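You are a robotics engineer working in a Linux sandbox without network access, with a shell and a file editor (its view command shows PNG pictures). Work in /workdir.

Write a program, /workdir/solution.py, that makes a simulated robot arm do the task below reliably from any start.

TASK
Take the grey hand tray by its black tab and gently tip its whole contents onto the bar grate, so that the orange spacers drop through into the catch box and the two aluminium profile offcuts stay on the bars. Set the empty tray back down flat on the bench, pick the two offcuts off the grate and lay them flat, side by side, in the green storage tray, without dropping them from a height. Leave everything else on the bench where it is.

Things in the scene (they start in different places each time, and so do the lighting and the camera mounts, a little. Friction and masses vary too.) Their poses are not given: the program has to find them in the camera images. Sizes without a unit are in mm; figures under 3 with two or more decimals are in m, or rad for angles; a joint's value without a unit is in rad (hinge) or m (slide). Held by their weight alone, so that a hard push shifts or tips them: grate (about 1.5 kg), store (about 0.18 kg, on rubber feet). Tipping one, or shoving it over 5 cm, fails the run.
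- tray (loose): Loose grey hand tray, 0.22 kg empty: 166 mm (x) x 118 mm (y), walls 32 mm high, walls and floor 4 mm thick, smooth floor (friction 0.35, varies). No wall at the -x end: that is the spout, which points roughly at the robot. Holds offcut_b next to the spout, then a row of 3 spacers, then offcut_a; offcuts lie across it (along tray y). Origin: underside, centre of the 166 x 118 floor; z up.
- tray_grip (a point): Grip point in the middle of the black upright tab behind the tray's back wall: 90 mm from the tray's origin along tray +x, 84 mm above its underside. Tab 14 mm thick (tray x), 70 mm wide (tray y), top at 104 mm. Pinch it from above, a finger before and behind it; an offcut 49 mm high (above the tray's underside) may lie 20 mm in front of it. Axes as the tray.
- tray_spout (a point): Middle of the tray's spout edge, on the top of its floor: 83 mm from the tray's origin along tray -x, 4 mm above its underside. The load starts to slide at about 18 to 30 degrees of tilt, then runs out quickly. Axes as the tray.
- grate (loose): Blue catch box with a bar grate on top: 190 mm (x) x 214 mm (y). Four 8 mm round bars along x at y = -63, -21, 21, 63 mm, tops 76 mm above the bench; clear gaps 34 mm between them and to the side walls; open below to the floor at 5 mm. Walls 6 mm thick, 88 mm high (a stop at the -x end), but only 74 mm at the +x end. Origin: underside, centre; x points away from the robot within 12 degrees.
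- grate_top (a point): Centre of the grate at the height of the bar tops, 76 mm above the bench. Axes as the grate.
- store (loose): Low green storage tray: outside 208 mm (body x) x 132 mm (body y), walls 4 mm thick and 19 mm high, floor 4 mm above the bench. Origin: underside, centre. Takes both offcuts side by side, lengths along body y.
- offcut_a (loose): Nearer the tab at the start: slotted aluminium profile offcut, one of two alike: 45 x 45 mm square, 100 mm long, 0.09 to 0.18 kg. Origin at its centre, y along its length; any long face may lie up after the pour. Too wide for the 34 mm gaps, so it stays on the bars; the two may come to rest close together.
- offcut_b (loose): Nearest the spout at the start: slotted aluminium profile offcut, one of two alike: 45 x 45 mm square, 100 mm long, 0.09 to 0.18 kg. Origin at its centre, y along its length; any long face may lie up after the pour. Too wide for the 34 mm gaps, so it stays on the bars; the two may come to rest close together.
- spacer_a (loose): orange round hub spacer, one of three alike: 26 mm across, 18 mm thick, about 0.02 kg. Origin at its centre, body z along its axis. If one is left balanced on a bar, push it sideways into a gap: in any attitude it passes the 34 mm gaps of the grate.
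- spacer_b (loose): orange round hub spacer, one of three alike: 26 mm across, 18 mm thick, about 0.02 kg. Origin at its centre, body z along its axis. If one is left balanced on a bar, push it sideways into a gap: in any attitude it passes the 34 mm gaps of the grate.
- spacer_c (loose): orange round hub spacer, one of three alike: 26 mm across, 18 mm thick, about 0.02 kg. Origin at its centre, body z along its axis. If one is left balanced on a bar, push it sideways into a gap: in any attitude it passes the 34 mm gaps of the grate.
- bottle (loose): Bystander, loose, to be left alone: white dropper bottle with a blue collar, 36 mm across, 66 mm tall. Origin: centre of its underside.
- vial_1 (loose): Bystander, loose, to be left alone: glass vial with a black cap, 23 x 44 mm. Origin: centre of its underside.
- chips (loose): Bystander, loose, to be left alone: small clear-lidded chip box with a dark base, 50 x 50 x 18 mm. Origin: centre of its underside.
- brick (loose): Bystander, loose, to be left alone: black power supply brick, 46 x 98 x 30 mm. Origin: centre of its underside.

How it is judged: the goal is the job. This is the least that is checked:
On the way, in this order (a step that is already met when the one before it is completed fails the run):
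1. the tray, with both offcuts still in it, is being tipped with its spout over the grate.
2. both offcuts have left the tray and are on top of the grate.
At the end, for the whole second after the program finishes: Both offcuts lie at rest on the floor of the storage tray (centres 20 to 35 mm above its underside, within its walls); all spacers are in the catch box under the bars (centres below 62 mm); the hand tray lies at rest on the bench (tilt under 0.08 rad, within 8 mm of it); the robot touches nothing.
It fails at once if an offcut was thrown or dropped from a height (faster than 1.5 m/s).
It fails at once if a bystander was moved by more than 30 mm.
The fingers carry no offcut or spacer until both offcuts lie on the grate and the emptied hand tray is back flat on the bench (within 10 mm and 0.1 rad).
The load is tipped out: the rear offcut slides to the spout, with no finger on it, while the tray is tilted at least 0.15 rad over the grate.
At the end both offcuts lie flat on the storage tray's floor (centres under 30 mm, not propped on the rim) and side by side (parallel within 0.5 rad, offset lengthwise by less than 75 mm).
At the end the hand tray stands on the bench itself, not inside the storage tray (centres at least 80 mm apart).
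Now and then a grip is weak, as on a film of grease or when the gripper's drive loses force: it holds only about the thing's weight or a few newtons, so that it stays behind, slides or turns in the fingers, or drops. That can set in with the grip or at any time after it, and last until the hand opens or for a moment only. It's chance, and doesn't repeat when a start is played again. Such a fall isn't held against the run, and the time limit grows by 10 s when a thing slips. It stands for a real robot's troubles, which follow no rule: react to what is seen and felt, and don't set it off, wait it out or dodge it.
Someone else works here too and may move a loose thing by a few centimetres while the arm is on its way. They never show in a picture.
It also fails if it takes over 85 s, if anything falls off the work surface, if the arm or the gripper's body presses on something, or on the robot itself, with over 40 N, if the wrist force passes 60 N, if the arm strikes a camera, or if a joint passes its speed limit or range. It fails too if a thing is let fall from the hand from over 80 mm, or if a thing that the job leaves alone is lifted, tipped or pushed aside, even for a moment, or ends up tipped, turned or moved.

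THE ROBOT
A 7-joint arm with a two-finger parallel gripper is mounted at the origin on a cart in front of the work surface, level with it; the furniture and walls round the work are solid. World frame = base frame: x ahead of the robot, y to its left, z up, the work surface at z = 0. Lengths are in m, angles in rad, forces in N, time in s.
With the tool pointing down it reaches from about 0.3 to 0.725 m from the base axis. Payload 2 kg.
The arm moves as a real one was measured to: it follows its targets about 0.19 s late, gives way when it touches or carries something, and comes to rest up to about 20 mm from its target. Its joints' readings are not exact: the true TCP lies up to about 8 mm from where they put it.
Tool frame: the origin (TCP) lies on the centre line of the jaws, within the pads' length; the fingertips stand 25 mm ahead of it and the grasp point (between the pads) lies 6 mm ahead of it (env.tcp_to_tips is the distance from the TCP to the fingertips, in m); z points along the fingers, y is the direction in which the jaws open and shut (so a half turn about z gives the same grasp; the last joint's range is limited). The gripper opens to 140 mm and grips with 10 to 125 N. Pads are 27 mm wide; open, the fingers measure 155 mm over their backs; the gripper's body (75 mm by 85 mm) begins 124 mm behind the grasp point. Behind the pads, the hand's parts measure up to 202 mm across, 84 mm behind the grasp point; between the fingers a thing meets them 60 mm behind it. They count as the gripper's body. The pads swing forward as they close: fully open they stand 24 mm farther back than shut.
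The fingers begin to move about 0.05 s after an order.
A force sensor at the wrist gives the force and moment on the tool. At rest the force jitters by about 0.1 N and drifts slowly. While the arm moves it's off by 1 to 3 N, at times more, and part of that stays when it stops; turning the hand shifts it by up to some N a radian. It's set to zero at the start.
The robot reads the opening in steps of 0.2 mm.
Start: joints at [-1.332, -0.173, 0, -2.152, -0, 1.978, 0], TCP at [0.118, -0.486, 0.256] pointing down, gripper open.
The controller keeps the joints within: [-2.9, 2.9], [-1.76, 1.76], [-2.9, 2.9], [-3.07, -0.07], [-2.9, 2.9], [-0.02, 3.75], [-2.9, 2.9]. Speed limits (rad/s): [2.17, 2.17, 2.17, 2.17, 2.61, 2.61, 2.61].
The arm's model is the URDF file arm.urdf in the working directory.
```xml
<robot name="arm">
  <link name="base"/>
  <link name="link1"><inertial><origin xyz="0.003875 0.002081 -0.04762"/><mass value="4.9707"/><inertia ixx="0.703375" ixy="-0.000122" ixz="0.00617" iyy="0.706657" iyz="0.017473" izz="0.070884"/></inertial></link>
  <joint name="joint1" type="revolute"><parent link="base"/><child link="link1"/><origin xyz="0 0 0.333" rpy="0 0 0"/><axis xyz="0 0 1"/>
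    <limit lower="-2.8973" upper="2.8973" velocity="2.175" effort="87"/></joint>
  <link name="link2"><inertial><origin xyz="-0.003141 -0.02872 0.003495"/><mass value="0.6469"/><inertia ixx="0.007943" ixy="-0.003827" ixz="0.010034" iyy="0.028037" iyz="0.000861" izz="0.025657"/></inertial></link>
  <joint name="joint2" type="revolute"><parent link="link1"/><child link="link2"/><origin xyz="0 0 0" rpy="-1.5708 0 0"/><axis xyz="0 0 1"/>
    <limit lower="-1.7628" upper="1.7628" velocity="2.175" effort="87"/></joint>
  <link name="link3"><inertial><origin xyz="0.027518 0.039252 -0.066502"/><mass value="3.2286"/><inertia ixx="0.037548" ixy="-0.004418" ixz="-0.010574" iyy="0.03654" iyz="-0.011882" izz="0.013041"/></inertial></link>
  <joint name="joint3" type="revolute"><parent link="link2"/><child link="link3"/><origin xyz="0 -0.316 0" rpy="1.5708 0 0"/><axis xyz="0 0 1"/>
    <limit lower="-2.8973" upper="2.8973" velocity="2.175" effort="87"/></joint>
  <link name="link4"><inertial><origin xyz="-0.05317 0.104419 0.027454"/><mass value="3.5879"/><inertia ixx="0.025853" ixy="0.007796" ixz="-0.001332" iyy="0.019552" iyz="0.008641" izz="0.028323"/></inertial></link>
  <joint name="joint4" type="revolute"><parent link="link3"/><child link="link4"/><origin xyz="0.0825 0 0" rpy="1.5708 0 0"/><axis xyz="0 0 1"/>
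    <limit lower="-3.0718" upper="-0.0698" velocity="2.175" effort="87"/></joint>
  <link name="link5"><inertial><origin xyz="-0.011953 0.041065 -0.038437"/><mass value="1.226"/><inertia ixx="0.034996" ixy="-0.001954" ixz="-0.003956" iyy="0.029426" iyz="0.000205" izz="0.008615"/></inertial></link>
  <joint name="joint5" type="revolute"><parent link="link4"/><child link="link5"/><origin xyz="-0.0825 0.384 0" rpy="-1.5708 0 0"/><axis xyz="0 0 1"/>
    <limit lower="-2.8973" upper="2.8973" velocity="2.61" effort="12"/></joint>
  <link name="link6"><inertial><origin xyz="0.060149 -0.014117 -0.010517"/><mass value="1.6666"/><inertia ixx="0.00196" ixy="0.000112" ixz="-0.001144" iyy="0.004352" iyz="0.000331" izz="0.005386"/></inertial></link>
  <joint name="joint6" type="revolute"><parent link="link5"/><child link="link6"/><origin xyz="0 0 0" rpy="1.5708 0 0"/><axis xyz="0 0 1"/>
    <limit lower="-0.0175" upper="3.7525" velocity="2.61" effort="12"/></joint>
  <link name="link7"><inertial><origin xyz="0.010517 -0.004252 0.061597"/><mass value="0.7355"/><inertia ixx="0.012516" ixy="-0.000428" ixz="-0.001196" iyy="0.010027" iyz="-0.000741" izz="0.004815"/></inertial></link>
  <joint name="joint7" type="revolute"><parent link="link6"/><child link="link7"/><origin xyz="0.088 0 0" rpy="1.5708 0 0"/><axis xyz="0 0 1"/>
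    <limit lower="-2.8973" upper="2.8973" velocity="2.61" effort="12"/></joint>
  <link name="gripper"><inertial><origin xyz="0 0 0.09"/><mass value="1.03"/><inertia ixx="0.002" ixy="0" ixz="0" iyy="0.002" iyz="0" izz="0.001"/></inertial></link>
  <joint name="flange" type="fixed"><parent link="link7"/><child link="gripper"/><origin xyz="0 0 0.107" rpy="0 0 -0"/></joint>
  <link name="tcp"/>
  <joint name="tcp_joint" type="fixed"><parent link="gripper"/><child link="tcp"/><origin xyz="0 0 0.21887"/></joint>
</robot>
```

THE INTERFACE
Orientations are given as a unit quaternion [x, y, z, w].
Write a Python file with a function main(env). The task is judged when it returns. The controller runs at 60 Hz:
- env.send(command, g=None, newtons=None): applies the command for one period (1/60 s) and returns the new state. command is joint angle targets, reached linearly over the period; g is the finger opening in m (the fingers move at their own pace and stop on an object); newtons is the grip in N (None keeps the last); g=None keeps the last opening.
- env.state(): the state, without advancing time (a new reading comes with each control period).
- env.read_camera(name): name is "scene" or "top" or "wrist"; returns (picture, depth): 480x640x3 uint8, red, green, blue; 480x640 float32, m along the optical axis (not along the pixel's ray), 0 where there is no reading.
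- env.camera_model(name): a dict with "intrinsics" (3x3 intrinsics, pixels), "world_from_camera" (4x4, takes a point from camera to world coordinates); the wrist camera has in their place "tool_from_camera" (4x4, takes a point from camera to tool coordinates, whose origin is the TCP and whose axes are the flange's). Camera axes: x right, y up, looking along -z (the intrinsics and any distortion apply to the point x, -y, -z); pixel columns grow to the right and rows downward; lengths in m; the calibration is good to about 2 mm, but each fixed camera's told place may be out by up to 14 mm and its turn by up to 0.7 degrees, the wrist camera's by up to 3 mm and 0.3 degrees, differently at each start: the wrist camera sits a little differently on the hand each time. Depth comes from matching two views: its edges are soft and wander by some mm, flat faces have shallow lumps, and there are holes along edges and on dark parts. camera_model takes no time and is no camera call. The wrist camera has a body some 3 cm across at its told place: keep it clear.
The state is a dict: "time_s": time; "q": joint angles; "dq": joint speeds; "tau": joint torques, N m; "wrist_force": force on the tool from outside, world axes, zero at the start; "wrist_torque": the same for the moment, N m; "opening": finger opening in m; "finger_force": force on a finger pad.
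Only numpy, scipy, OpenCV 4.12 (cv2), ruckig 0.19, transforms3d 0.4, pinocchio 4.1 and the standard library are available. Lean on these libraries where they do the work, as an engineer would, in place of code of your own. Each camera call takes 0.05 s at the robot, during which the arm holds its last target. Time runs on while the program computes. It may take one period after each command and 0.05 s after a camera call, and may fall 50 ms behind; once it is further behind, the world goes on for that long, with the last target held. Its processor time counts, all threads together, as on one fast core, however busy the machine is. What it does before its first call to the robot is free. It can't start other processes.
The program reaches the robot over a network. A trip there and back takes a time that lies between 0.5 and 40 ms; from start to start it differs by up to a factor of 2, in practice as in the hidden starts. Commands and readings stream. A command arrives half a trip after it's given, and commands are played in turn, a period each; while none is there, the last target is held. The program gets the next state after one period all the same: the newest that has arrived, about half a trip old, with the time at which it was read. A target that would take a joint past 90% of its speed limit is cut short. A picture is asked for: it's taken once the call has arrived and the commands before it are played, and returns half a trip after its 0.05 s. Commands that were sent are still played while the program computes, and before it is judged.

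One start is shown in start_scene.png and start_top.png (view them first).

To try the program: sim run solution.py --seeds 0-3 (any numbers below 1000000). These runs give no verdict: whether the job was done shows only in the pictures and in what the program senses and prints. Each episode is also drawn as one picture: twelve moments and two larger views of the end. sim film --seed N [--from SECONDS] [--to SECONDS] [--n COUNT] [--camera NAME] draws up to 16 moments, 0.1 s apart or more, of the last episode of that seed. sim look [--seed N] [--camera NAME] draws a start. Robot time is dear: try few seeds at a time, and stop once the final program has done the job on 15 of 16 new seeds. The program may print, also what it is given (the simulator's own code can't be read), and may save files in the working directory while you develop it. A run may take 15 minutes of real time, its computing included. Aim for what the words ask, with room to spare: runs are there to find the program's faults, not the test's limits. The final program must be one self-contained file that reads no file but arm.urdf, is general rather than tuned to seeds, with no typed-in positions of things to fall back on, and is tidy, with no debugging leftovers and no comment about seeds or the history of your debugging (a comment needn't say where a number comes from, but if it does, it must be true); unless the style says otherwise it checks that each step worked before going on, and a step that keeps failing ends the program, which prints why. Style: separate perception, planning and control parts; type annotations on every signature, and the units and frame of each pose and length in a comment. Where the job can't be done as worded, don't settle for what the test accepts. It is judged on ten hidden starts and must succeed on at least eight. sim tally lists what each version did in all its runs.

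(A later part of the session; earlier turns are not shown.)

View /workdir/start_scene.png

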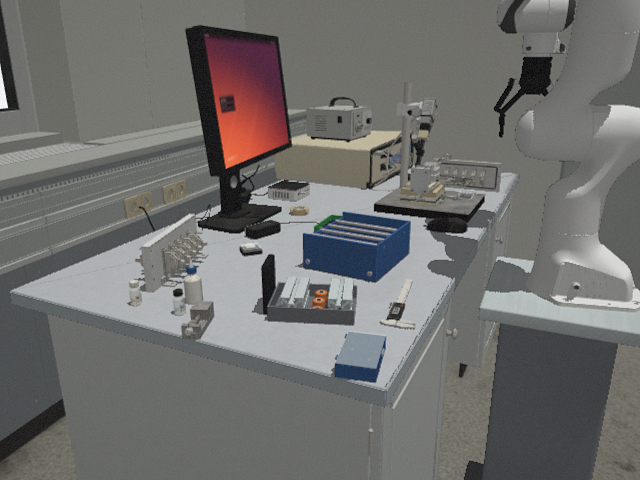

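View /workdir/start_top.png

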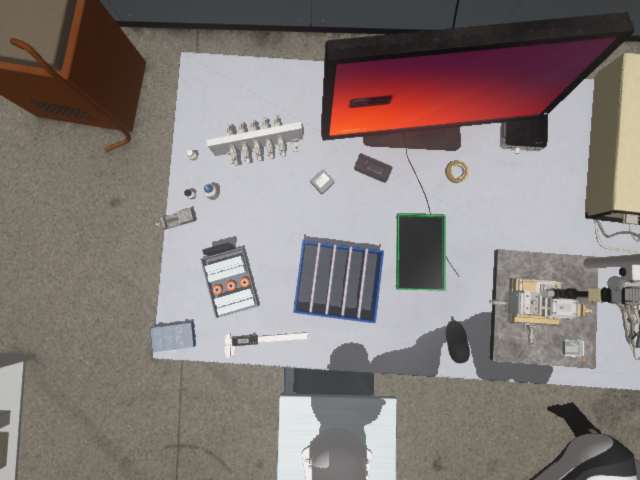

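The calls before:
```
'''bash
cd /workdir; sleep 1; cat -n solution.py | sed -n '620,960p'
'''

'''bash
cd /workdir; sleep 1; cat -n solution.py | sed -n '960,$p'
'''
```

```text
   620	    opening: float
   621	
   622	    def tool(self, offcut: Pose) -> Pose:
   623	        """World pose of the tool; it leans with a tilted offcut, but only so far."""
   624	        return upright(offcut, 0.5) @ self.offcut_from_tool
   625	
   626	
   627	def points_in_the_way(points: Array, tool: Pose, grasp: Grasp) -> int:
   628	    """How many world points (m) the fingers would meet coming down to `tool` and closing."""
   629	    x, y, z = transform(inverse(tool), points).T
   630	    behind = fingertips(grasp.width) + 0.003 - z
   631	    outer = grasp.opening / 2 + np.interp(behind, (0.055, 0.07), (0.013, 0.036))
   632	    inner = np.where(behind < 0.07, grasp.width / 2 + 0.006, 0.0)
   633	    thick = np.interp(behind, (0.10, 0.14), (0.017, 0.045))
   634	    return int(np.count_nonzero((behind > 0) & (np.abs(x) < thick)
   635	                                & (np.abs(y) >= inner) & (np.abs(y) < outer)))
   636	
   637	
   638	def offcut_grasp(view: View, offcut: Pose) -> Grasp | None:
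   639	    """A grasp with room for the fingers: by the ends if possible, since offcuts may lie close."""
   640	    points = view.points[near(view.points, offcut[:3, 3], 0.16)]
   641	    options = [(0.100, opening, 0.0, 0.0) for opening in (0.136, 0.118)]
   642	    options += [(0.045, opening, np.pi / 2, shift)
   643	                for opening in (0.080, 0.062) for shift in (0.0, 0.015, -0.015)]
   644	    for width, opening, turn, shift in options:
   645	        if yaw_of(offcut) + turn > np.pi / 2 + 0.6:
   646	            turn -= np.pi
   647	        height = OFFCUT_HALF - PAD_OVERLAP + fingertips(width)
   648	        grasp = Grasp(pose(y=shift, z=height, yaw=turn) @ DOWN, width, opening)
   649	        if points_in_the_way(points, grasp.tool(offcut), grasp) < 25:
   650	            return grasp
   651	    return None
   652	
   653	
   654	def same_way_round(offcut: Pose, before: Pose) -> Pose:
   655	    """Of the two equal poses of an offcut, half a turn apart, the one nearer to `before`."""
   656	    return offcut if offcut[:3, 0] @ before[:3, 0] > 0 else offcut @ pose(yaw=np.pi)
   657	
   658	
   659	def stands_on_bench(tray: Pose, store: Pose) -> bool:
   660	    """Whether the tray stands flat on the bench itself."""
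   661	    return bool(tilt_of(tray) < 0.04 and abs(tray[2, 3]) < 0.004
   662	                and difference(tray, store)[0] > 0.1)
   663	
   664	
   665	def is_stored(offcut: Pose, store: Pose) -> bool:
   666	    """Whether an offcut lies flat on the store's floor, along its y."""
   667	    local = inverse(store) @ offcut
   668	    return bool(abs(local[0, 3]) < 0.085 and abs(local[1, 3]) < 0.018
   669	                and local[2, 3] < STORE_FLOOR + OFFCUT_HALF + 0.003
   670	                and tilt_of(local) < 0.08 and abs(local[0, 1]) < 0.2)
   671	
   672	
   673	def store_slot(store: Pose, held: Pose, others: Sequence[Pose]) -> Pose:
   674	    """World pose for the `held` offcut in the store, beside any of the `others` that is there."""
   675	    x = OFFCUT_PITCH / 2
   676	    for other in others:
   677	        taken, y, _ = transform(inverse(store), other[:3, 3])
   678	        if abs(taken) < 0.12 and abs(y) < 0.10:
   679	            skew = 0.05 * abs((inverse(store) @ other)[0, 1])
   680	            x = np.clip(taken - np.copysign(OFFCUT_PITCH + skew, taken), -0.068, 0.068)
   681	    return same_way_round(store @ pose(x=x, z=STORE_FLOOR + OFFCUT_HALF), held)
   682	
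   683	
   684	def carry_height(view: View, offcut: Pose, slot: Pose) -> float:
   685	    """World z (m) of an offcut's centre at which it clears everything on its way to `slot`."""
   686	    points = view.points[~within(view.points, offcut, *(1.12 * OFFCUT_BOUNDS))]
   687	    start, way = offcut[:2, 3], slot[:2, 3] - offcut[:2, 3]
   688	    share = np.clip((points[:, :2] - start) @ way / (way @ way + 1e-9), 0.0, 1.0)
   689	    close = np.linalg.norm(points[:, :2] - start - share[:, None] * way, axis=1) < 0.07
   690	    heights = np.sort(np.r_[np.full(30, 2 * OFFCUT_HALF), points[close, 2]])
   691	    return max(heights[-30] + 0.017 + OFFCUT_HALF, offcut[2, 3] + 0.03)
   692	
   693	
   694	def carrier(spacer: Array, offcuts: Sequence[Pose]) -> Pose | None:
   695	    """The offcut, if any, that bears the spacer whose top is at the world point `spacer` (m)."""
   696	    return next((offcut for offcut in offcuts
   697	                 if within(spacer[None], offcut, (-0.025, -0.052, 0.03), (0.025, 0.052, 0.06))[0]),
   698	                None)
   699	
   700	
   701	def spacer_push(spacer: Array, grate: Pose, offcuts: Sequence[Pose]) -> tuple[Pose, Pose]:
   702	    """World poses of the shut tool before and after it pushes a spacer sideways into a gap.
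   703	
   704	    `spacer` is the world position (m) of its top; it lies on a bar or on one of the `offcuts`.
   705	    """
   706	    x, y, _ = transform(inverse(grate), spacer)
   707	    bar = BAR_Y[np.abs(BAR_Y - y).argmin()]
   708	    outer = abs(bar) == BAR_Y.max()  # there is no room for the fingers between it and the wall
   709	    side = np.copysign(1.0, bar if outer else y - bar)
   710	    gap, support = bar + side * 0.021, BAR_TOP
   711	    offcut = carrier(spacer, offcuts)
   712	    if offcut is not None:
   713	        middle = transform(inverse(grate), offcut[:3, 3])[1]
   714	        side = -np.copysign(1.0, middle)
   715	        gap, support = middle + side * 0.058, offcut[2, 3] + OFFCUT_HALF
   716	    x = max(x, -0.068)  # the pads stay clear of the stop
   717	    z = support + 0.004 + fingertips(0.0)
   718	    reach = SPACER_RADIUS + 0.009  # from the tool's axis to the centre of a spacer it touches
   719	    return (grate @ pose(x, y - side * (reach + 0.008), z) @ DOWN,
   720	            grate @ pose(x, gap - side * (reach - 0.002), z) @ DOWN)
   721	
   722	
   723	# ======================================================================================
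   724	# Control
   725	# ======================================================================================
   726	
   727	class Kinematics:
   728	    """The arm's model. Poses are of the TCP in the base frame, as the joint readings put it."""
   729	
   730	    def __init__(self) -> None:
   731	        self.model = pin.buildModelFromUrdf("arm.urdf")
   732	        self.data = self.model.createData()
   733	        self.tcp = self.model.getFrameId("tcp")
   734	        self.flange = self.model.getFrameId("gripper")
   735	
   736	    def forward(self, q: Array) -> Pose:
   737	        pin.framesForwardKinematics(self.model, self.data, q)
   738	        return self.data.oMf[self.tcp].homogeneous
   739	
   740	    def jacobian(self, q: Array, frame: int) -> Array:
   741	        return pin.computeFrameJacobian(self.model, self.data, q, frame, pin.LOCAL_WORLD_ALIGNED)
   742	
   743	    def follow(self, path: Sequence[Pose], q: Array) -> Array:
   744	        """Joint angles (n, 7; rad) along closely spaced poses, starting from `q`."""
   745	        joints = []
   746	        for target in path:
   747	            now = self.forward(q)
   748	            error = np.r_[target[:3, 3] - now[:3, 3], pin.log3(target[:3, :3] @ now[:3, :3].T)]
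   749	            jac = self.jacobian(q, self.tcp)
   750	            bias = np.zeros(7)
   751	            bias[2] = -5.0 * np.linalg.norm(error) * q[2]  # keeps the elbow upright
   752	            q = q + bias + jac.T @ np.linalg.solve(jac @ jac.T + 1e-5 * np.eye(6),
   753	                                                   error - jac @ bias)
   754	            joints.append(q)
   755	        joints = np.array(joints)
   756	        if (difference(self.forward(q), path[-1])[0] > 0.003
   757	                or np.any(joints < self.model.lowerPositionLimit + 0.05)
   758	                or np.any(joints > self.model.upperPositionLimit - 0.05)):
   759	            raise Failure("a pose is out of the arm's reach")
   760	        return joints
   761	
   762	
   763	class Servo:
   764	    """Turns a joint reference into targets that the soft, lagging arm follows closely.
   765	
   766	    The arm acts as springs and dampers at the joints and at the flange, with dry friction; the
   767	    figures were fitted to its measured torques. Their effect is fed forward, and an integrator
   768	    takes up the load carried and whatever else is left.
   769	    """
   770	
   771	    JOINT_SPRING = np.diag([40.0, 30, 50, 25, 35, 25, 10])    # N m/rad
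   772	    JOINT_DAMPER = np.diag([4.0, 6, 5, 5, 3, 2, 1])           # N m s/rad
   773	    FLANGE_SPRING = np.diag([400.0] * 3 + [15.0] * 3)         # N/m, N m/rad
   774	    FLANGE_DAMPER = np.diag([37.0] * 3 + [2.0] * 3)           # N s/m, N m s/rad
   775	    FRICTION = np.array([0.5, 0.8, 0.5, 0.75, 0.45, 0.6, 0.42])  # N m, kept below the true value
   776	    DELAY = 5                                                 # periods, command to reading
   777	    INTEGRAL_GAIN = 2.0                                       # 1/s
   778	
   779	    def __init__(self, kinematics: Kinematics, q: Array) -> None:
   780	        self.kinematics = kinematics
   781	        self.history = deque([q] * self.DELAY, maxlen=self.DELAY)
   782	        self.integral = np.zeros(7)  # N m
   783	        self.friction = np.zeros(7)  # N m
   784	
   785	    def restart(self, q: Array, integral: Array) -> None:
   786	        """Takes up a new reference `q` (rad) at rest, with an earlier `integral` (N m)."""
   787	        self.history.extend([q] * self.DELAY)
   788	        self.integral = integral
   789	
   790	    def target(self, q: Array, dq: Array, ddq: Array, measured: Array) -> Array:
   791	        """Joint target (rad) for the reference angles, speeds and accelerations."""
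   792	        kin = self.kinematics
   793	        error = self.history[0] - measured
   794	        self.history.append(q)
   795	        jac = kin.jacobian(q, kin.flange)
   796	        spring = self.JOINT_SPRING + jac.T @ self.FLANGE_SPRING @ jac
   797	        damper = self.JOINT_DAMPER + jac.T @ self.FLANGE_DAMPER @ jac
   798	        gain = self.INTEGRAL_GAIN / (1 + dq @ dq / 0.2)  # at speed, the error is mostly lag
   799	        self.integral = np.clip(self.integral + gain * PERIOD * spring @ error,
   800	                                -14 * self.FRICTION, 14 * self.FRICTION)
   801	        direction = np.tanh((dq + 0.05 * ddq) / 0.01 + error / 0.003)
   802	        self.friction += 0.3 * (self.FRICTION * direction - self.friction)
   803	        inertia = pin.crba(kin.model, kin.data, q)
   804	        torque = inertia @ ddq + damper @ dq + self.friction + self.integral
   805	        return q + np.linalg.solve(spring, torque)
   806	
   807	
   808	TCP = np.eye(4)  # tool_from_tcp
   809	
   810	
   811	class Arm:
   812	    """Moves, grips and looks. Poses are in the world frame, levelled by the last wrist picture."""
   813	
   814	    COLLISION_FORCE = 22.0  # N
   815	    JOINT_SPEED = 1.4       # rad/s
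   816	
   817	    def __init__(self, env: Any, kinematics: Kinematics) -> None:
   818	        self.env = env
   819	        self.kinematics = kinematics
   820	        self.camera = env.camera_model("wrist")
   821	        self.state = env.state()
   822	        self.q = np.array(self.state["q"])  # the reference
   823	        self.servo = Servo(kinematics, self.q)
   824	        self.forces = deque([np.zeros(3)], maxlen=6)
   825	        self.turn = np.eye(3)               # corrects the tool's attitude as the joints give it
   826	        self.lift = 0.0                     # m, corrects its height
   827	        self.width = float(self.state["opening"])
   828	        self.newtons = 40.0
   829	        self.gripped: float | None = None   # m, width of the thing last gripped, until released
   830	
   831	    @property
   832	    def opening(self) -> float:
   833	        return float(self.state["opening"])
   834	
   835	    @property
   836	    def pad_force(self) -> float:
   837	        """Force on a finger pad (N)."""
   838	        return float(self.state["finger_force"])
   839	
   840	    @property
   841	    def is_holding(self) -> bool:
   842	        """Whether the thing last gripped still keeps the fingers apart."""
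   843	        return self.gripped is not None and self.opening > self.gripped - 0.007
   844	
   845	    @property
   846	    def force(self) -> Array:
   847	        """Smoothed force on the tool (N, world axes)."""
   848	        return np.mean(self.forces, axis=0)
   849	
   850	    @property
   851	    def tool(self) -> Pose:
   852	        return self._corrected(self.kinematics.forward(np.array(self.state["q"])), self.turn,
   853	                               self.lift)
   854	
   855	    @staticmethod
   856	    def _corrected(tool: Array, turn: Array, lift: float) -> Array:
   857	        tool = tool.copy()
   858	        tool[..., :3, :3] = turn @ tool[..., :3, :3]
   859	        tool[..., 2, 3] += lift
   860	        return tool
   861	
   862	    def _step(self, q: Array, dq: Array, ddq: Array) -> None:
   863	        self.q = q
   864	        target = self.servo.target(q, dq, ddq, np.array(self.state["q"]))
   865	        self.state = self.env.send(target, self.width, self.newtons)
   866	        self.forces.append(np.array(self.state["wrist_force"]))
   867	
   868	    def hold(self, seconds: float) -> None:
   869	        for _ in range(round(seconds / PERIOD)):
   870	            self._step(self.q, np.zeros(7), np.zeros(7))
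   871	
   872	    def settle(self, tolerance: float = 0.003) -> None:
   873	        """Waits briefly for the TCP to come to rest within `tolerance` (m) of its reference."""
   874	        reference = self.kinematics.forward(self.q)
   875	        self.hold(0.1)
   876	        for _ in range(36):
   877	            error = difference(reference, self.kinematics.forward(np.array(self.state["q"])))[0]
   878	            if error < tolerance and np.abs(self.state["dq"]).max() < 0.02:
   879	                return
   880	            self.hold(PERIOD)
   881	
   882	    def _joint_path(self, waypoints: Sequence[Pose], pace: Pace, frame: Pose, blend: float) -> Array:
   883	        """Reference joint angles (n, 7; rad), one row per period, for `move`."""
   884	        start = self._corrected(self.kinematics.forward(self.q), self.turn, self.lift) @ frame
   885	        path = sample_path([start, *waypoints], pace, blend) @ inverse(frame)
   886	        joints = self.kinematics.follow(self._corrected(path, self.turn.T, -self.lift), self.q)
   887	        joints = np.vstack([self.q, joints, joints[-1]])
   888	        excess = np.abs(np.diff(joints, axis=0)).max() / PERIOD / self.JOINT_SPEED
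   889	        if excess <= 1:
   890	            return joints
   891	        ticks = np.linspace(0, len(joints) - 1, int(len(joints) * excess) + 1)
   892	        return CubicSpline(np.arange(len(joints)), joints)(ticks)
   893	
   894	    def move(self, waypoints: Sequence[Pose], pace: Pace, frame: Pose = TCP, blend: float = 0.02,
   895	             touch: float = np.inf, until: Callable[[], bool] = lambda: False) -> bool:
   896	        """Takes the TCP, or a `frame` it carries (tool_from_frame), through world `waypoints`.
   897	
   898	        Stops early, and returns True, if the hand is pushed up by more than `touch` (N) or if
   899	        `until` holds. Stops with a Setback on a collision, or if the thing gripped is lost.
   900	        """
   901	        joints = self._joint_path(waypoints, pace, frame, blend)
   902	        speeds = np.gradient(joints, PERIOD, axis=0)
   903	        integral, force = self.servo.integral, self.force
   904	        collision = max(self.COLLISION_FORCE, np.linalg.norm(force) + 5.0)
   905	        for q, dq, ddq in zip(joints, speeds, np.gradient(speeds, PERIOD, axis=0)):
   906	            self._step(q, dq, ddq)
   907	            collided = np.linalg.norm(self.force) > collision
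   908	            touched = self.force[2] - force[2] > touch
   909	            if collided or touched:  # stop pressing
   910	                self.q = np.array(self.state["q"])
   911	                self.servo.restart(self.q, integral)
   912	            lost = self.gripped is not None and not self.is_holding
   913	            if collided or touched or lost or until():
   914	                self.hold(0.2)
   915	                if self.gripped is not None and not self.is_holding:
   916	                    raise Setback("it slipped from the fingers")
   917	                if collided and not touched:
   918	                    raise Setback("the hand ran into something")
   919	                return True
   920	        return False
   921	
   922	    def set_fingers(self, width: float, newtons: float | None = None) -> None:
   923	        """Orders an opening (m), which the fingers take up during the moves that follow."""
   924	        self.width, self.gripped = width, None
   925	        self.newtons = self.newtons if newtons is None else newtons
   926	
   927	    def await_fingers(self) -> float:
   928	        """Waits until the fingers stand still and returns their opening (m)."""
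   929	        self.hold(0.15)
   930	        openings = deque(maxlen=6)
   931	        for _ in range(120):
   932	            self.hold(PERIOD)
   933	            openings.append(self.opening)
   934	            if len(openings) == openings.maxlen and np.ptp(openings) < 0.0005:
   935	                break
   936	        return self.opening
   937	
   938	    def grip(self, width: float, newtons: float) -> None:
   939	        """Shuts the fingers with `newtons` on a thing that should be `width` (m) across."""
   940	        self.set_fingers(0.0, newtons)
   941	        if abs(self.await_fingers() - width) > 0.005:
   942	            raise Setback(f"the fingers shut to {self.opening * 1000:.0f} mm, "
   943	                          f"not {width * 1000:.0f} mm")
   944	        self.gripped = width
   945	
   946	    def release(self) -> None:
   947	        """Opens the fingers a little and draws the hand back along its axis."""
   948	        self.hold(0.15)
   949	        self.set_fingers(min(0.14, self.opening + 0.025))
   950	        self.await_fingers()
   951	        self.move([self.tool @ pose(z=-0.06)], CARRY)
   952	
   953	    def look(self) -> View:
   954	        """A wrist picture, taken at rest; the bench in it corrects the tool's pose."""
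   955	        self.settle()
   956	        picture, depth = self.env.read_camera("wrist")
   957	        self.state = self.env.state()
   958	        tool = self.tool
   959	        view, correction = make_view(picture, depth, self.camera["intrinsics"],
   960	                                     tool @ self.camera["tool_from_camera"], tool, self.opening)
```

```text
   960	                                     tool @ self.camera["tool_from_camera"], tool, self.opening)
   961	        self.turn = correction[:3, :3] @ self.turn
   962	        self.lift += (correction @ tool)[2, 3] - tool[2, 3]
   963	        return view
   964	
   965	    def look_from_above(self) -> View:
   966	        camera = self.env.camera_model("top")
   967	        return make_view(*self.env.read_camera("top"), camera["intrinsics"],
   968	                         camera["world_from_camera"])[0]
   969	
   970	
   971	# ======================================================================================
   972	# The task
   973	# ======================================================================================
   974	
   975	TRIES = 5
   976	TAB_NEWTONS = 120.0
   977	OFFCUT_NEWTONS = 80.0
   978	WEAK_ON_TAB = 25.0     # N on a pad, below which the loaded tray may prise the fingers apart
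   979	WEAK_ON_OFFCUT = 6.0   # N
   980	
   981	
   982	class Scene:
   983	    """What is known of the bench (world poses), kept up to date by every wrist picture."""
   984	
   985	    def __init__(self, arm: Arm) -> None:
   986	        self.arm = arm
   987	        self.tray, self.grate, self.store = survey(arm.look_from_above())
   988	        self.grate_seen = self.store_seen = False  # in the last picture
   989	
   990	    def look(self) -> View:
   991	        view = self.arm.look()
   992	        grate, store = locate_grate(view, self.grate), locate_store(view, self.store)
   993	        self.grate_seen, self.store_seen = grate is not None, store is not None
   994	        self.grate = self.grate if grate is None else grate
   995	        self.store = self.store if store is None else store
   996	        return view
   997	
   998	    def look_from(self, tool: Pose, opening: float) -> View:
   999	        """Rises, crosses to the world pose `tool` with the fingers at `opening` (m), and looks."""
  1000	        self.arm.set_fingers(opening)
  1001	        here = self.arm.tool
  1002	        self.arm.move([at_height(here, max(here[2, 3], tool[2, 3] - 0.03)), tool], FREE, blend=0.04)
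  1003	        return self.look()
  1004	
  1005	    def look_down_on(self, frame: Pose, height: float) -> tuple[View, list[Pose]]:
  1006	        """Looks at a world pose with the TCP `height` (m) above it; also finds the offcuts."""
  1007	        view = self.look_from(frame @ pose(x=0.01, z=height) @ DOWN, 0.14)
  1008	        return view, find_offcuts(view, self.grate, self.store, self.tray)
  1009	
  1010	
  1011	def report(arm: Arm, message: str) -> None:
  1012	    print(f"{arm.state['time_s']:5.1f} s  {message}")
  1013	
  1014	
  1015	def retry(arm: Arm, name: str, step: Callable[[], None], recover: Callable[[], None]) -> None:
  1016	    """Runs `step`, and after each setback `recover` and `step` again, TRIES times at most."""
  1017	    for _ in range(TRIES):
  1018	        try:
  1019	            return step()
  1020	        except Setback as setback:
  1021	            report(arm, f"{name}: {setback}")
  1022	        try:
  1023	            recover()
  1024	        except Setback as setback:
  1025	            report(arm, f"recovering: {setback}")
  1026	    raise Failure(f"{name} failed {TRIES} times")
  1027	
  1028	
  1029	class TrayStage:
  1030	    """Takes the tray, tips it out over the grate and sets it back on the bench."""
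  1031	
  1032	    def __init__(self, arm: Arm, scene: Scene) -> None:
  1033	        self.arm, self.scene = arm, scene
  1034	        self.home: Pose | None = None       # where the tray stood at first
  1035	        self.obstacles = np.zeros((0, 3))   # world points (m) of what stands round that place
  1036	        self.refuge = scene.tray @ SPOUT    # where to rest the spout if the grip fails
  1037	        self.tool_from_tray = inverse(TAB_GRASP)
  1038	        self.tipped = False                 # part of the load may be on the grate
  1039	
  1040	    def run(self) -> None:
  1041	        self.arm.set_fingers(0.09)
  1042	        self.arm.move([self.scene.grate @ pose(z=0.26) @ DOWN, tray_viewpoint(self.scene.tray)],
  1043	                      FREE, blend=0.2)
  1044	        retry(self.arm, "emptying the tray", self.attempt, self.let_go)
  1045	        report(self.arm, "the empty tray is back on the bench")
  1046	
  1047	    def attempt(self) -> None:
  1048	        scene, first = self.scene, self.home is None
  1049	        view = self.sight()
  1050	        loaded = not (self.tipped and tray_is_empty(view, scene.tray))
  1051	        if stands_on_bench(scene.tray, scene.store):
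  1052	            if not loaded:
  1053	                return
  1054	            if not (first or self.tipped or tray_holds_both_offcuts(view, scene.tray)):
  1055	                raise Failure("an offcut fell out of the tray before it could be tipped")
  1056	        self.take()
  1057	        if loaded:
  1058	            self.carry_to_grate()
  1059	            self.pour()
  1060	        self.put_back()
  1061	
  1062	    def sight(self) -> View:
  1063	        """Finds the tray near where it was last known, from higher up if need be."""
  1064	        scene = self.scene
  1065	        for height in (0.0, 0.10):
  1066	            view = scene.look_from(raised(tray_viewpoint(scene.tray), height), 0.09)
  1067	            tray = find_tray(view, scene.tray)
  1068	            if tray is not None:
  1069	                break
  1070	        else:
  1071	            raise Setback("the tray is not in sight")
  1072	        scene.tray = tray
  1073	        if self.home is None:
  1074	            self.home = at_height(upright(tray), 0.0)
  1075	            own = within(view.points, tray, TRAY_BOUNDS[0] - 0.015, TRAY_BOUNDS[1] + 0.015)
  1076	            self.obstacles = thinned(view.points[~own & ~view.blue & (view.height > 0.005)], 6000)
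  1077	        return view
  1078	
  1079	    def take(self) -> None:
  1080	        """Pinches the tab and lifts it a little, checking before each advance that it is there."""
  1081	        arm, scene = self.arm, self.scene
  1082	        arm.set_fingers(0.056)
  1083	        for _ in range(3):
  1084	            arm.move([tab_grasp(scene.tray) @ pose(z=-0.062)], CARRY)
  1085	            tray = find_tray(scene.look(), scene.tray)
  1086	            if tray is None:
  1087	                raise Setback("the tray is no longer in sight")
  1088	            moved, scene.tray = difference(tray @ TAB_TOP, scene.tray @ TAB_TOP)[0], tray
  1089	            if moved < 0.008:
  1090	                break
  1091	        if arm.move([tab_grasp(scene.tray)], APPROACH, touch=9.0):
  1092	            raise Setback("a finger met something on the way to the tab")
  1093	        tray, share = fit_tray(scene.look(), scene.tray)
  1094	        if share < GOOD_FIT or difference(tray @ TAB_TOP, scene.tray @ TAB_TOP)[0] > 0.008:
  1095	            raise Setback("the tray has moved")
  1096	        arm.grip(TAB_THICKNESS, TAB_NEWTONS)
  1097	        x, _, z = (inverse(arm.tool) @ tray @ TAB_GRASP)[:3, 3]
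  1098	        self.tool_from_tray = pose(x, 0.0, z) @ inverse(TAB_GRASP)  # the jaws centre and square it
  1099	        self.refuge = arm.tool @ self.tool_from_tray @ SPOUT
  1100	        self.move([raised(self.refuge, 0.02)], APPROACH, give_up=self.grip_is_weak)
  1101	        self.check(creep=0.007)
  1102	        report(arm, "holding the tray")
  1103	
  1104	    def grip_is_weak(self) -> bool:
  1105	        return self.arm.pad_force < WEAK_ON_TAB or self.arm.opening > TAB_THICKNESS + 0.005
  1106	
  1107	    def move(self, spouts: Sequence[Pose], pace: Pace, blend: float = 0.02, touch: float = np.inf,
  1108	             give_up: Callable[[], bool] = lambda: False) -> bool:
  1109	        """Takes the spout through world poses; True if it met over `touch` (N) from below."""
  1110	        try:
  1111	            stopped = self.arm.move(spouts, pace, self.tool_from_tray @ SPOUT, blend, touch, give_up)
  1112	        finally:
  1113	            self.scene.tray = self.arm.tool @ self.tool_from_tray
  1114	        if stopped and np.isinf(touch):
  1115	            raise Setback("the grip on the tab is weak")
  1116	        return stopped
  1117	
  1118	    def check(self, creep: float = np.inf) -> View:
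  1119	        """Measures how the tray hangs in the hand; its tab may have crept by `creep` (m)."""
  1120	        view = self.scene.look()
  1121	        expected = self.arm.tool @ self.tool_from_tray
  1122	        tray = track_held_tray(view, self.arm.tool, expected) if self.arm.is_holding else None
  1123	        if tray is None:
  1124	            raise Setback("the tray is not where the hand should hold it")
  1125	        self.scene.tray, self.tool_from_tray = tray, inverse(self.arm.tool) @ tray
  1126	        shift, turn = difference(tray @ TAB_GRIP, expected @ TAB_GRIP)
  1127	        if max(shift, 0.07 * turn) > creep:
  1128	            raise Setback(f"the tray slipped by {shift * 1000:.0f} mm and {turn:.2f} rad")
  1129	        return view
  1130	
  1131	    @property
  1132	    def spout_start(self) -> float:
  1133	        """Grate x (m) of the spout as tipping begins, short of any offcut already on the bars."""
  1134	        return SPOUT_START + (2 * OFFCUT_HALF if self.tipped else 0.0)
  1135	
  1136	    def carry_to_grate(self) -> None:
  1137	        """A grip that weakens is renewed where the tray came from, or on the grate once there."""
  1138	        scene, start = self.scene, self.arm.tool
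  1139	        height = OVER_OFFCUTS if self.tipped else CARRY_HEIGHT
  1140	        self.move([at_height(upright(scene.tray @ SPOUT), height),
  1141	                   pouring(scene.grate, self.spout_start, height, 0.0)], CARRY, 0.012,
  1142	                  give_up=lambda: self.grip_is_weak()
  1143	                  and ground_distance(self.arm.tool, start) < 0.015)
  1144	        try:
  1145	            self.check(creep=np.inf if self.tipped else 0.007)
  1146	            if not scene.grate_seen:
  1147	                raise Setback("the grate does not show under the tray")
  1148	        finally:
  1149	            if scene.grate_seen and not self.tipped:
  1150	                self.refuge = pouring(scene.grate, SPOUT_START - 0.03, BAR_TOP, 0.0)
  1151	
  1152	    def pour(self) -> None:
  1153	        """Tips the tray with its spout just above the bars, then draws it from under the load."""
  1154	        scene, start = self.scene, self.spout_start
  1155	        self.move([pouring(scene.grate, start, CARRY_HEIGHT, 0.05),
  1156	                   pouring(scene.grate, start, SPOUT_HEIGHT + 0.005, SAFE_TILT)], APPROACH)
  1157	        self.check()
  1158	        self.tipped = True
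  1159	        for tilt in (POUR_TILT, POUR_TILT + 0.15):
  1160	            self.move([pouring(scene.grate, start, SPOUT_HEIGHT, SAFE_TILT + 0.03),
  1161	                       pouring(scene.grate, start, SPOUT_HEIGHT, tilt - 0.06),
  1162	                       pouring(scene.grate, SPOUT_END, SPOUT_HEIGHT, tilt)], POUR, 0.005)
  1163	            self.move([pouring(scene.grate, SPOUT_END + 0.005, OVER_OFFCUTS, tilt)], APPROACH)
  1164	            self.refuge = self.home @ SPOUT
  1165	            if tray_is_empty(self.check(), scene.tray):
  1166	                report(self.arm, "the tray is empty")
  1167	                return
  1168	            start = SPOUT_END - 0.01
  1169	        raise Setback("part of the load is still in the tray")
  1170	
  1171	    def put_back(self) -> None:
  1172	        arm, scene = self.arm, self.scene
  1173	        spot = self.refuge = tray_spot(self.home, self.obstacles, scene.grate) @ SPOUT
  1174	        self.move([at_height(scene.tray @ SPOUT, OVER_OFFCUTS), at_height(spot, OVER_OFFCUTS),
  1175	                   raised(spot, 0.02)], CARRY, 0.025)
  1176	        self.check()
  1177	        self.move([raised(spot, -0.003)], TOUCH, touch=6.0)
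  1178	        arm.release()
  1179	        tray = find_tray(scene.look(), scene.tray)
  1180	        if tray is None:
  1181	            raise Setback("the tray is not where it was put")
  1182	        scene.tray = tray
  1183	        if not stands_on_bench(tray, scene.store):
  1184	            raise Setback("the tray does not stand flat on the bench")
  1185	
  1186	    def let_go(self) -> None:
  1187	        """Rests a tray that is still in the hand on its refuge, and frees the hand."""
  1188	        try:
  1189	            if self.arm.is_holding:
  1190	                spout = self.arm.tool @ self.tool_from_tray @ SPOUT
  1191	                if ground_distance(spout, self.refuge) > 0.06:
  1192	                    self.move([at_height(spout, OVER_OFFCUTS), at_height(self.refuge, OVER_OFFCUTS)],
  1193	                              CARRY)
  1194	                if not self.move([raised(self.refuge, 0.006)], APPROACH, touch=10.0):
  1195	                    self.move([raised(self.refuge, -0.004)], TOUCH, touch=9.0)
  1196	        finally:
  1197	            self.arm.release()
  1198	
  1199	
  1200	class OffcutStage:
  1201	    """Moves the offcuts to the store, and sees to it that the spacers are all in the box."""
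  1202	
  1203	    def __init__(self, arm: Arm, scene: Scene) -> None:
  1204	        self.arm, self.scene = arm, scene
  1205	        self.stored: list[Pose] = []  # store_from_offcut
  1206	        self.astray = False           # an offcut has left the grate but is not known to be stored
  1207	        self.tool_from_offcut = np.eye(4)
  1208	
  1209	    def run(self) -> None:
  1210	        for count in (1, 2):
  1211	            if len(self.stored) < count:
  1212	                retry(self.arm, "storing an offcut", self.attempt, self.let_go)
  1213	        report(self.arm, "both offcuts lie in the store")
  1214	        retry(self.arm, "clearing the bars", self.clear_bars, self.arm.release)
  1215	
  1216	    def attempt(self) -> None:
  1217	        before = len(self.stored)
  1218	        view, offcut = self.choose()
  1219	        if offcut is not None:
  1220	            self.place(*self.take(view, offcut))
  1221	            self.inspect_store()
  1222	        if len(self.stored) <= before:
  1223	            raise Setback("the offcut is not where it should be")
  1224	        self.astray = False
  1225	
  1226	    def inspect_store(self) -> tuple[View, list[Pose]]:
  1227	        """Notes which offcuts are stored, and returns any that lie astray in or near the store."""
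  1228	        scene = self.scene
  1229	        view, offcuts = scene.look_down_on(scene.store, 0.19)
  1230	        self.stored = [inverse(scene.store) @ o for o in offcuts if is_stored(o, scene.store)]
  1231	        return view, [o for o in offcuts if not is_stored(o, scene.store) and o[2, 3] < BAR_TOP]
  1232	
  1233	    def choose(self) -> tuple[View, Pose | None]:
  1234	        """The offcut to move next and a view of it; None if it turns out to be stored already."""
  1235	        scene, before = self.scene, len(self.stored)
  1236	        if self.astray:
  1237	            view, offcuts = self.inspect_store()
  1238	            if offcuts or len(self.stored) > before:
  1239	                return view, offcuts[0] if offcuts else None
  1240	        between = pose(*(scene.grate[:3, 3] + scene.store[:3, 3]) / 2)
  1241	        for frame, height in ((scene.grate, 0.21), (between, 0.25), (between @ pose(0.07), 0.25)):
  1242	            view, offcuts = scene.look_down_on(frame, height)
  1243	            offcuts = [o for o in offcuts if not is_stored(o, scene.store)]
  1244	            for spacer in stranded_spacers(view, scene.grate):
  1245	                if carrier(spacer, offcuts) is not None:
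  1246	                    self.push_spacer(spacer, offcuts)
  1247	                    raise Setback("a spacer lay on an offcut")
  1248	            graspable = [o for o in offcuts if offcut_grasp(view, o) is not None]
  1249	            if graspable:
  1250	                return view, max(graspable, key=lambda o: o[2, 3] + 0.1 * o[0, 3])
  1251	        raise Setback("no offcut with room for the fingers is in sight")
  1252	
  1253	    def take(self, view: View, offcut: Pose) -> tuple[Pose, float]:
  1254	        """Grips an offcut; returns its world pose and the z (m) at which to carry it."""
  1255	        arm, scene = self.arm, self.scene
  1256	        grasp = offcut_grasp(view, offcut)
  1257	        if grasp is None:
  1258	            self.astray = False
  1259	            raise Setback("there is no room for the fingers round an offcut")
  1260	        height = carry_height(view, offcut, self.slot(offcut))
  1261	        arm.set_fingers(grasp.opening)
  1262	        above = grasp.tool(offcut) @ pose(z=-0.035)
  1263	        arm.move([at_height(above, max(above[2, 3], min(arm.tool[2, 3], 0.145))), above], CARRY)
  1264	        seen = track_offcut(scene.look(), offcut)
  1265	        if seen is None or difference(seen, offcut)[0] > 0.008:
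  1266	            raise Setback("the offcut has moved")
  1267	        offcut = same_way_round(seen, offcut)
  1268	        if arm.move([grasp.tool(offcut)], APPROACH, touch=9.0):
  1269	            raise Setback("a finger met something on the way to an offcut")
  1270	        arm.settle()
  1271	        x, _, z = (inverse(arm.tool) @ offcut)[:3, 3]
  1272	        self.tool_from_offcut = inverse(grasp.tool(offcut)) @ offcut
  1273	        self.tool_from_offcut[:3, 3] = x, 0.0, z  # the jaws centre it
  1274	        arm.grip(grasp.width, OFFCUT_NEWTONS)
  1275	        return offcut, height
  1276	
  1277	    def slot(self, offcut: Pose) -> Pose:
  1278	        store = self.scene.store
  1279	        return store_slot(store, offcut, [store @ other for other in self.stored])
  1280	
  1281	    def place(self, offcut: Pose, height: float) -> None:
  1282	        """Carries the held offcut at z = `height` (m), and lowers it until the floor bears it."""
  1283	        arm, scene, start = self.arm, self.scene, self.arm.tool
  1284	
  1285	        def can_regrip() -> bool:
  1286	            return arm.pad_force < WEAK_ON_OFFCUT and ground_distance(arm.tool, start) < 0.01
  1287	
  1288	        slot = self.slot(offcut)
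  1289	        try:
  1290	            if arm.move([at_height(offcut, height), at_height(slot, height), raised(slot, HOVER)],
  1291	                        CARRY, self.tool_from_offcut, 0.012, until=can_regrip):
  1292	                raise Setback("the grip on the offcut is weak")
  1293	        finally:
  1294	            self.astray = self.astray or ground_distance(arm.tool, start) > 0.05
  1295	        view = scene.look()
  1296	        offcut = arm.tool @ self.tool_from_offcut
  1297	        guesses = (offcut, raised(offcut, -0.012), offcut @ pose(pitch=0.4), offcut @ pose(pitch=-0.4))
  1298	        seen = next((o for o in (track_offcut(view, g) for g in guesses) if o is not None), None)
  1299	        if seen is None or not scene.store_seen:
  1300	            raise Setback("the offcut does not show in the hand above the store")
  1301	        self.tool_from_offcut = inverse(arm.tool) @ seen
  1302	        slot = self.slot(seen)
  1303	        if not arm.move([raised(slot, HOVER - 0.005), raised(slot, 0.008)], APPROACH,
  1304	                        self.tool_from_offcut, touch=9.0):
  1305	            arm.move([raised(slot, -0.002)], TOUCH, self.tool_from_offcut, touch=5.0)
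  1306	        arm.release()
  1307	
  1308	    def let_go(self) -> None:
  1309	        """Lowers an offcut that is still in the hand until something bears it; frees the hand."""
  1310	        arm = self.arm
  1311	        try:
  1312	            if arm.is_holding:
  1313	                offcut = arm.tool @ self.tool_from_offcut
  1314	                arm.move([at_height(offcut, OFFCUT_HALF)], FEEL, self.tool_from_offcut, touch=6.0)
  1315	        finally:
  1316	            arm.release()
  1317	
  1318	    def clear_bars(self) -> None:
  1319	        scene = self.scene
  1320	        view, _ = scene.look_down_on(scene.grate, 0.21)
  1321	        stranded = stranded_spacers(view, scene.grate)
  1322	        if stranded:
  1323	            self.push_spacer(stranded[0], [])
  1324	            raise Setback("a spacer was left on a bar")
  1325	        count = spacers_in_box(view, scene.grate)
  1326	        if count < SPACERS:
  1327	            raise Failure(f"only {count} of the spacers can be seen in the catch box")
  1328	
  1329	    def push_spacer(self, spacer: Array, offcuts: Sequence[Pose]) -> None:
  1330	        """Pushes the spacer whose top is at the world point `spacer` (m) into a gap."""
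  1331	        arm = self.arm
  1332	        before, after = spacer_push(spacer, self.scene.grate, offcuts)
  1333	        arm.set_fingers(0.002, 20.0)
  1334	        arm.move([raised(before, 0.04)], CARRY)
  1335	        if not arm.move([before], FEEL, touch=5.0):
  1336	            arm.settle()
  1337	            arm.move([after], TOUCH)
  1338	            arm.hold(0.2)
  1339	        arm.move([raised(arm.tool, 0.03)], APPROACH)
  1340	
  1341	
  1342	def main(env: Any) -> None:
  1343	    arm = Arm(env, Kinematics())
  1344	    try:
  1345	        scene = Scene(arm)
  1346	        TrayStage(arm, scene).run()
  1347	        OffcutStage(arm, scene).run()
  1348	        report(arm, "done: all spacers are in the catch box")
  1349	    except (Failure, Setback) as failure:
  1350	        report(arm, f"stopped: {failure}")
```

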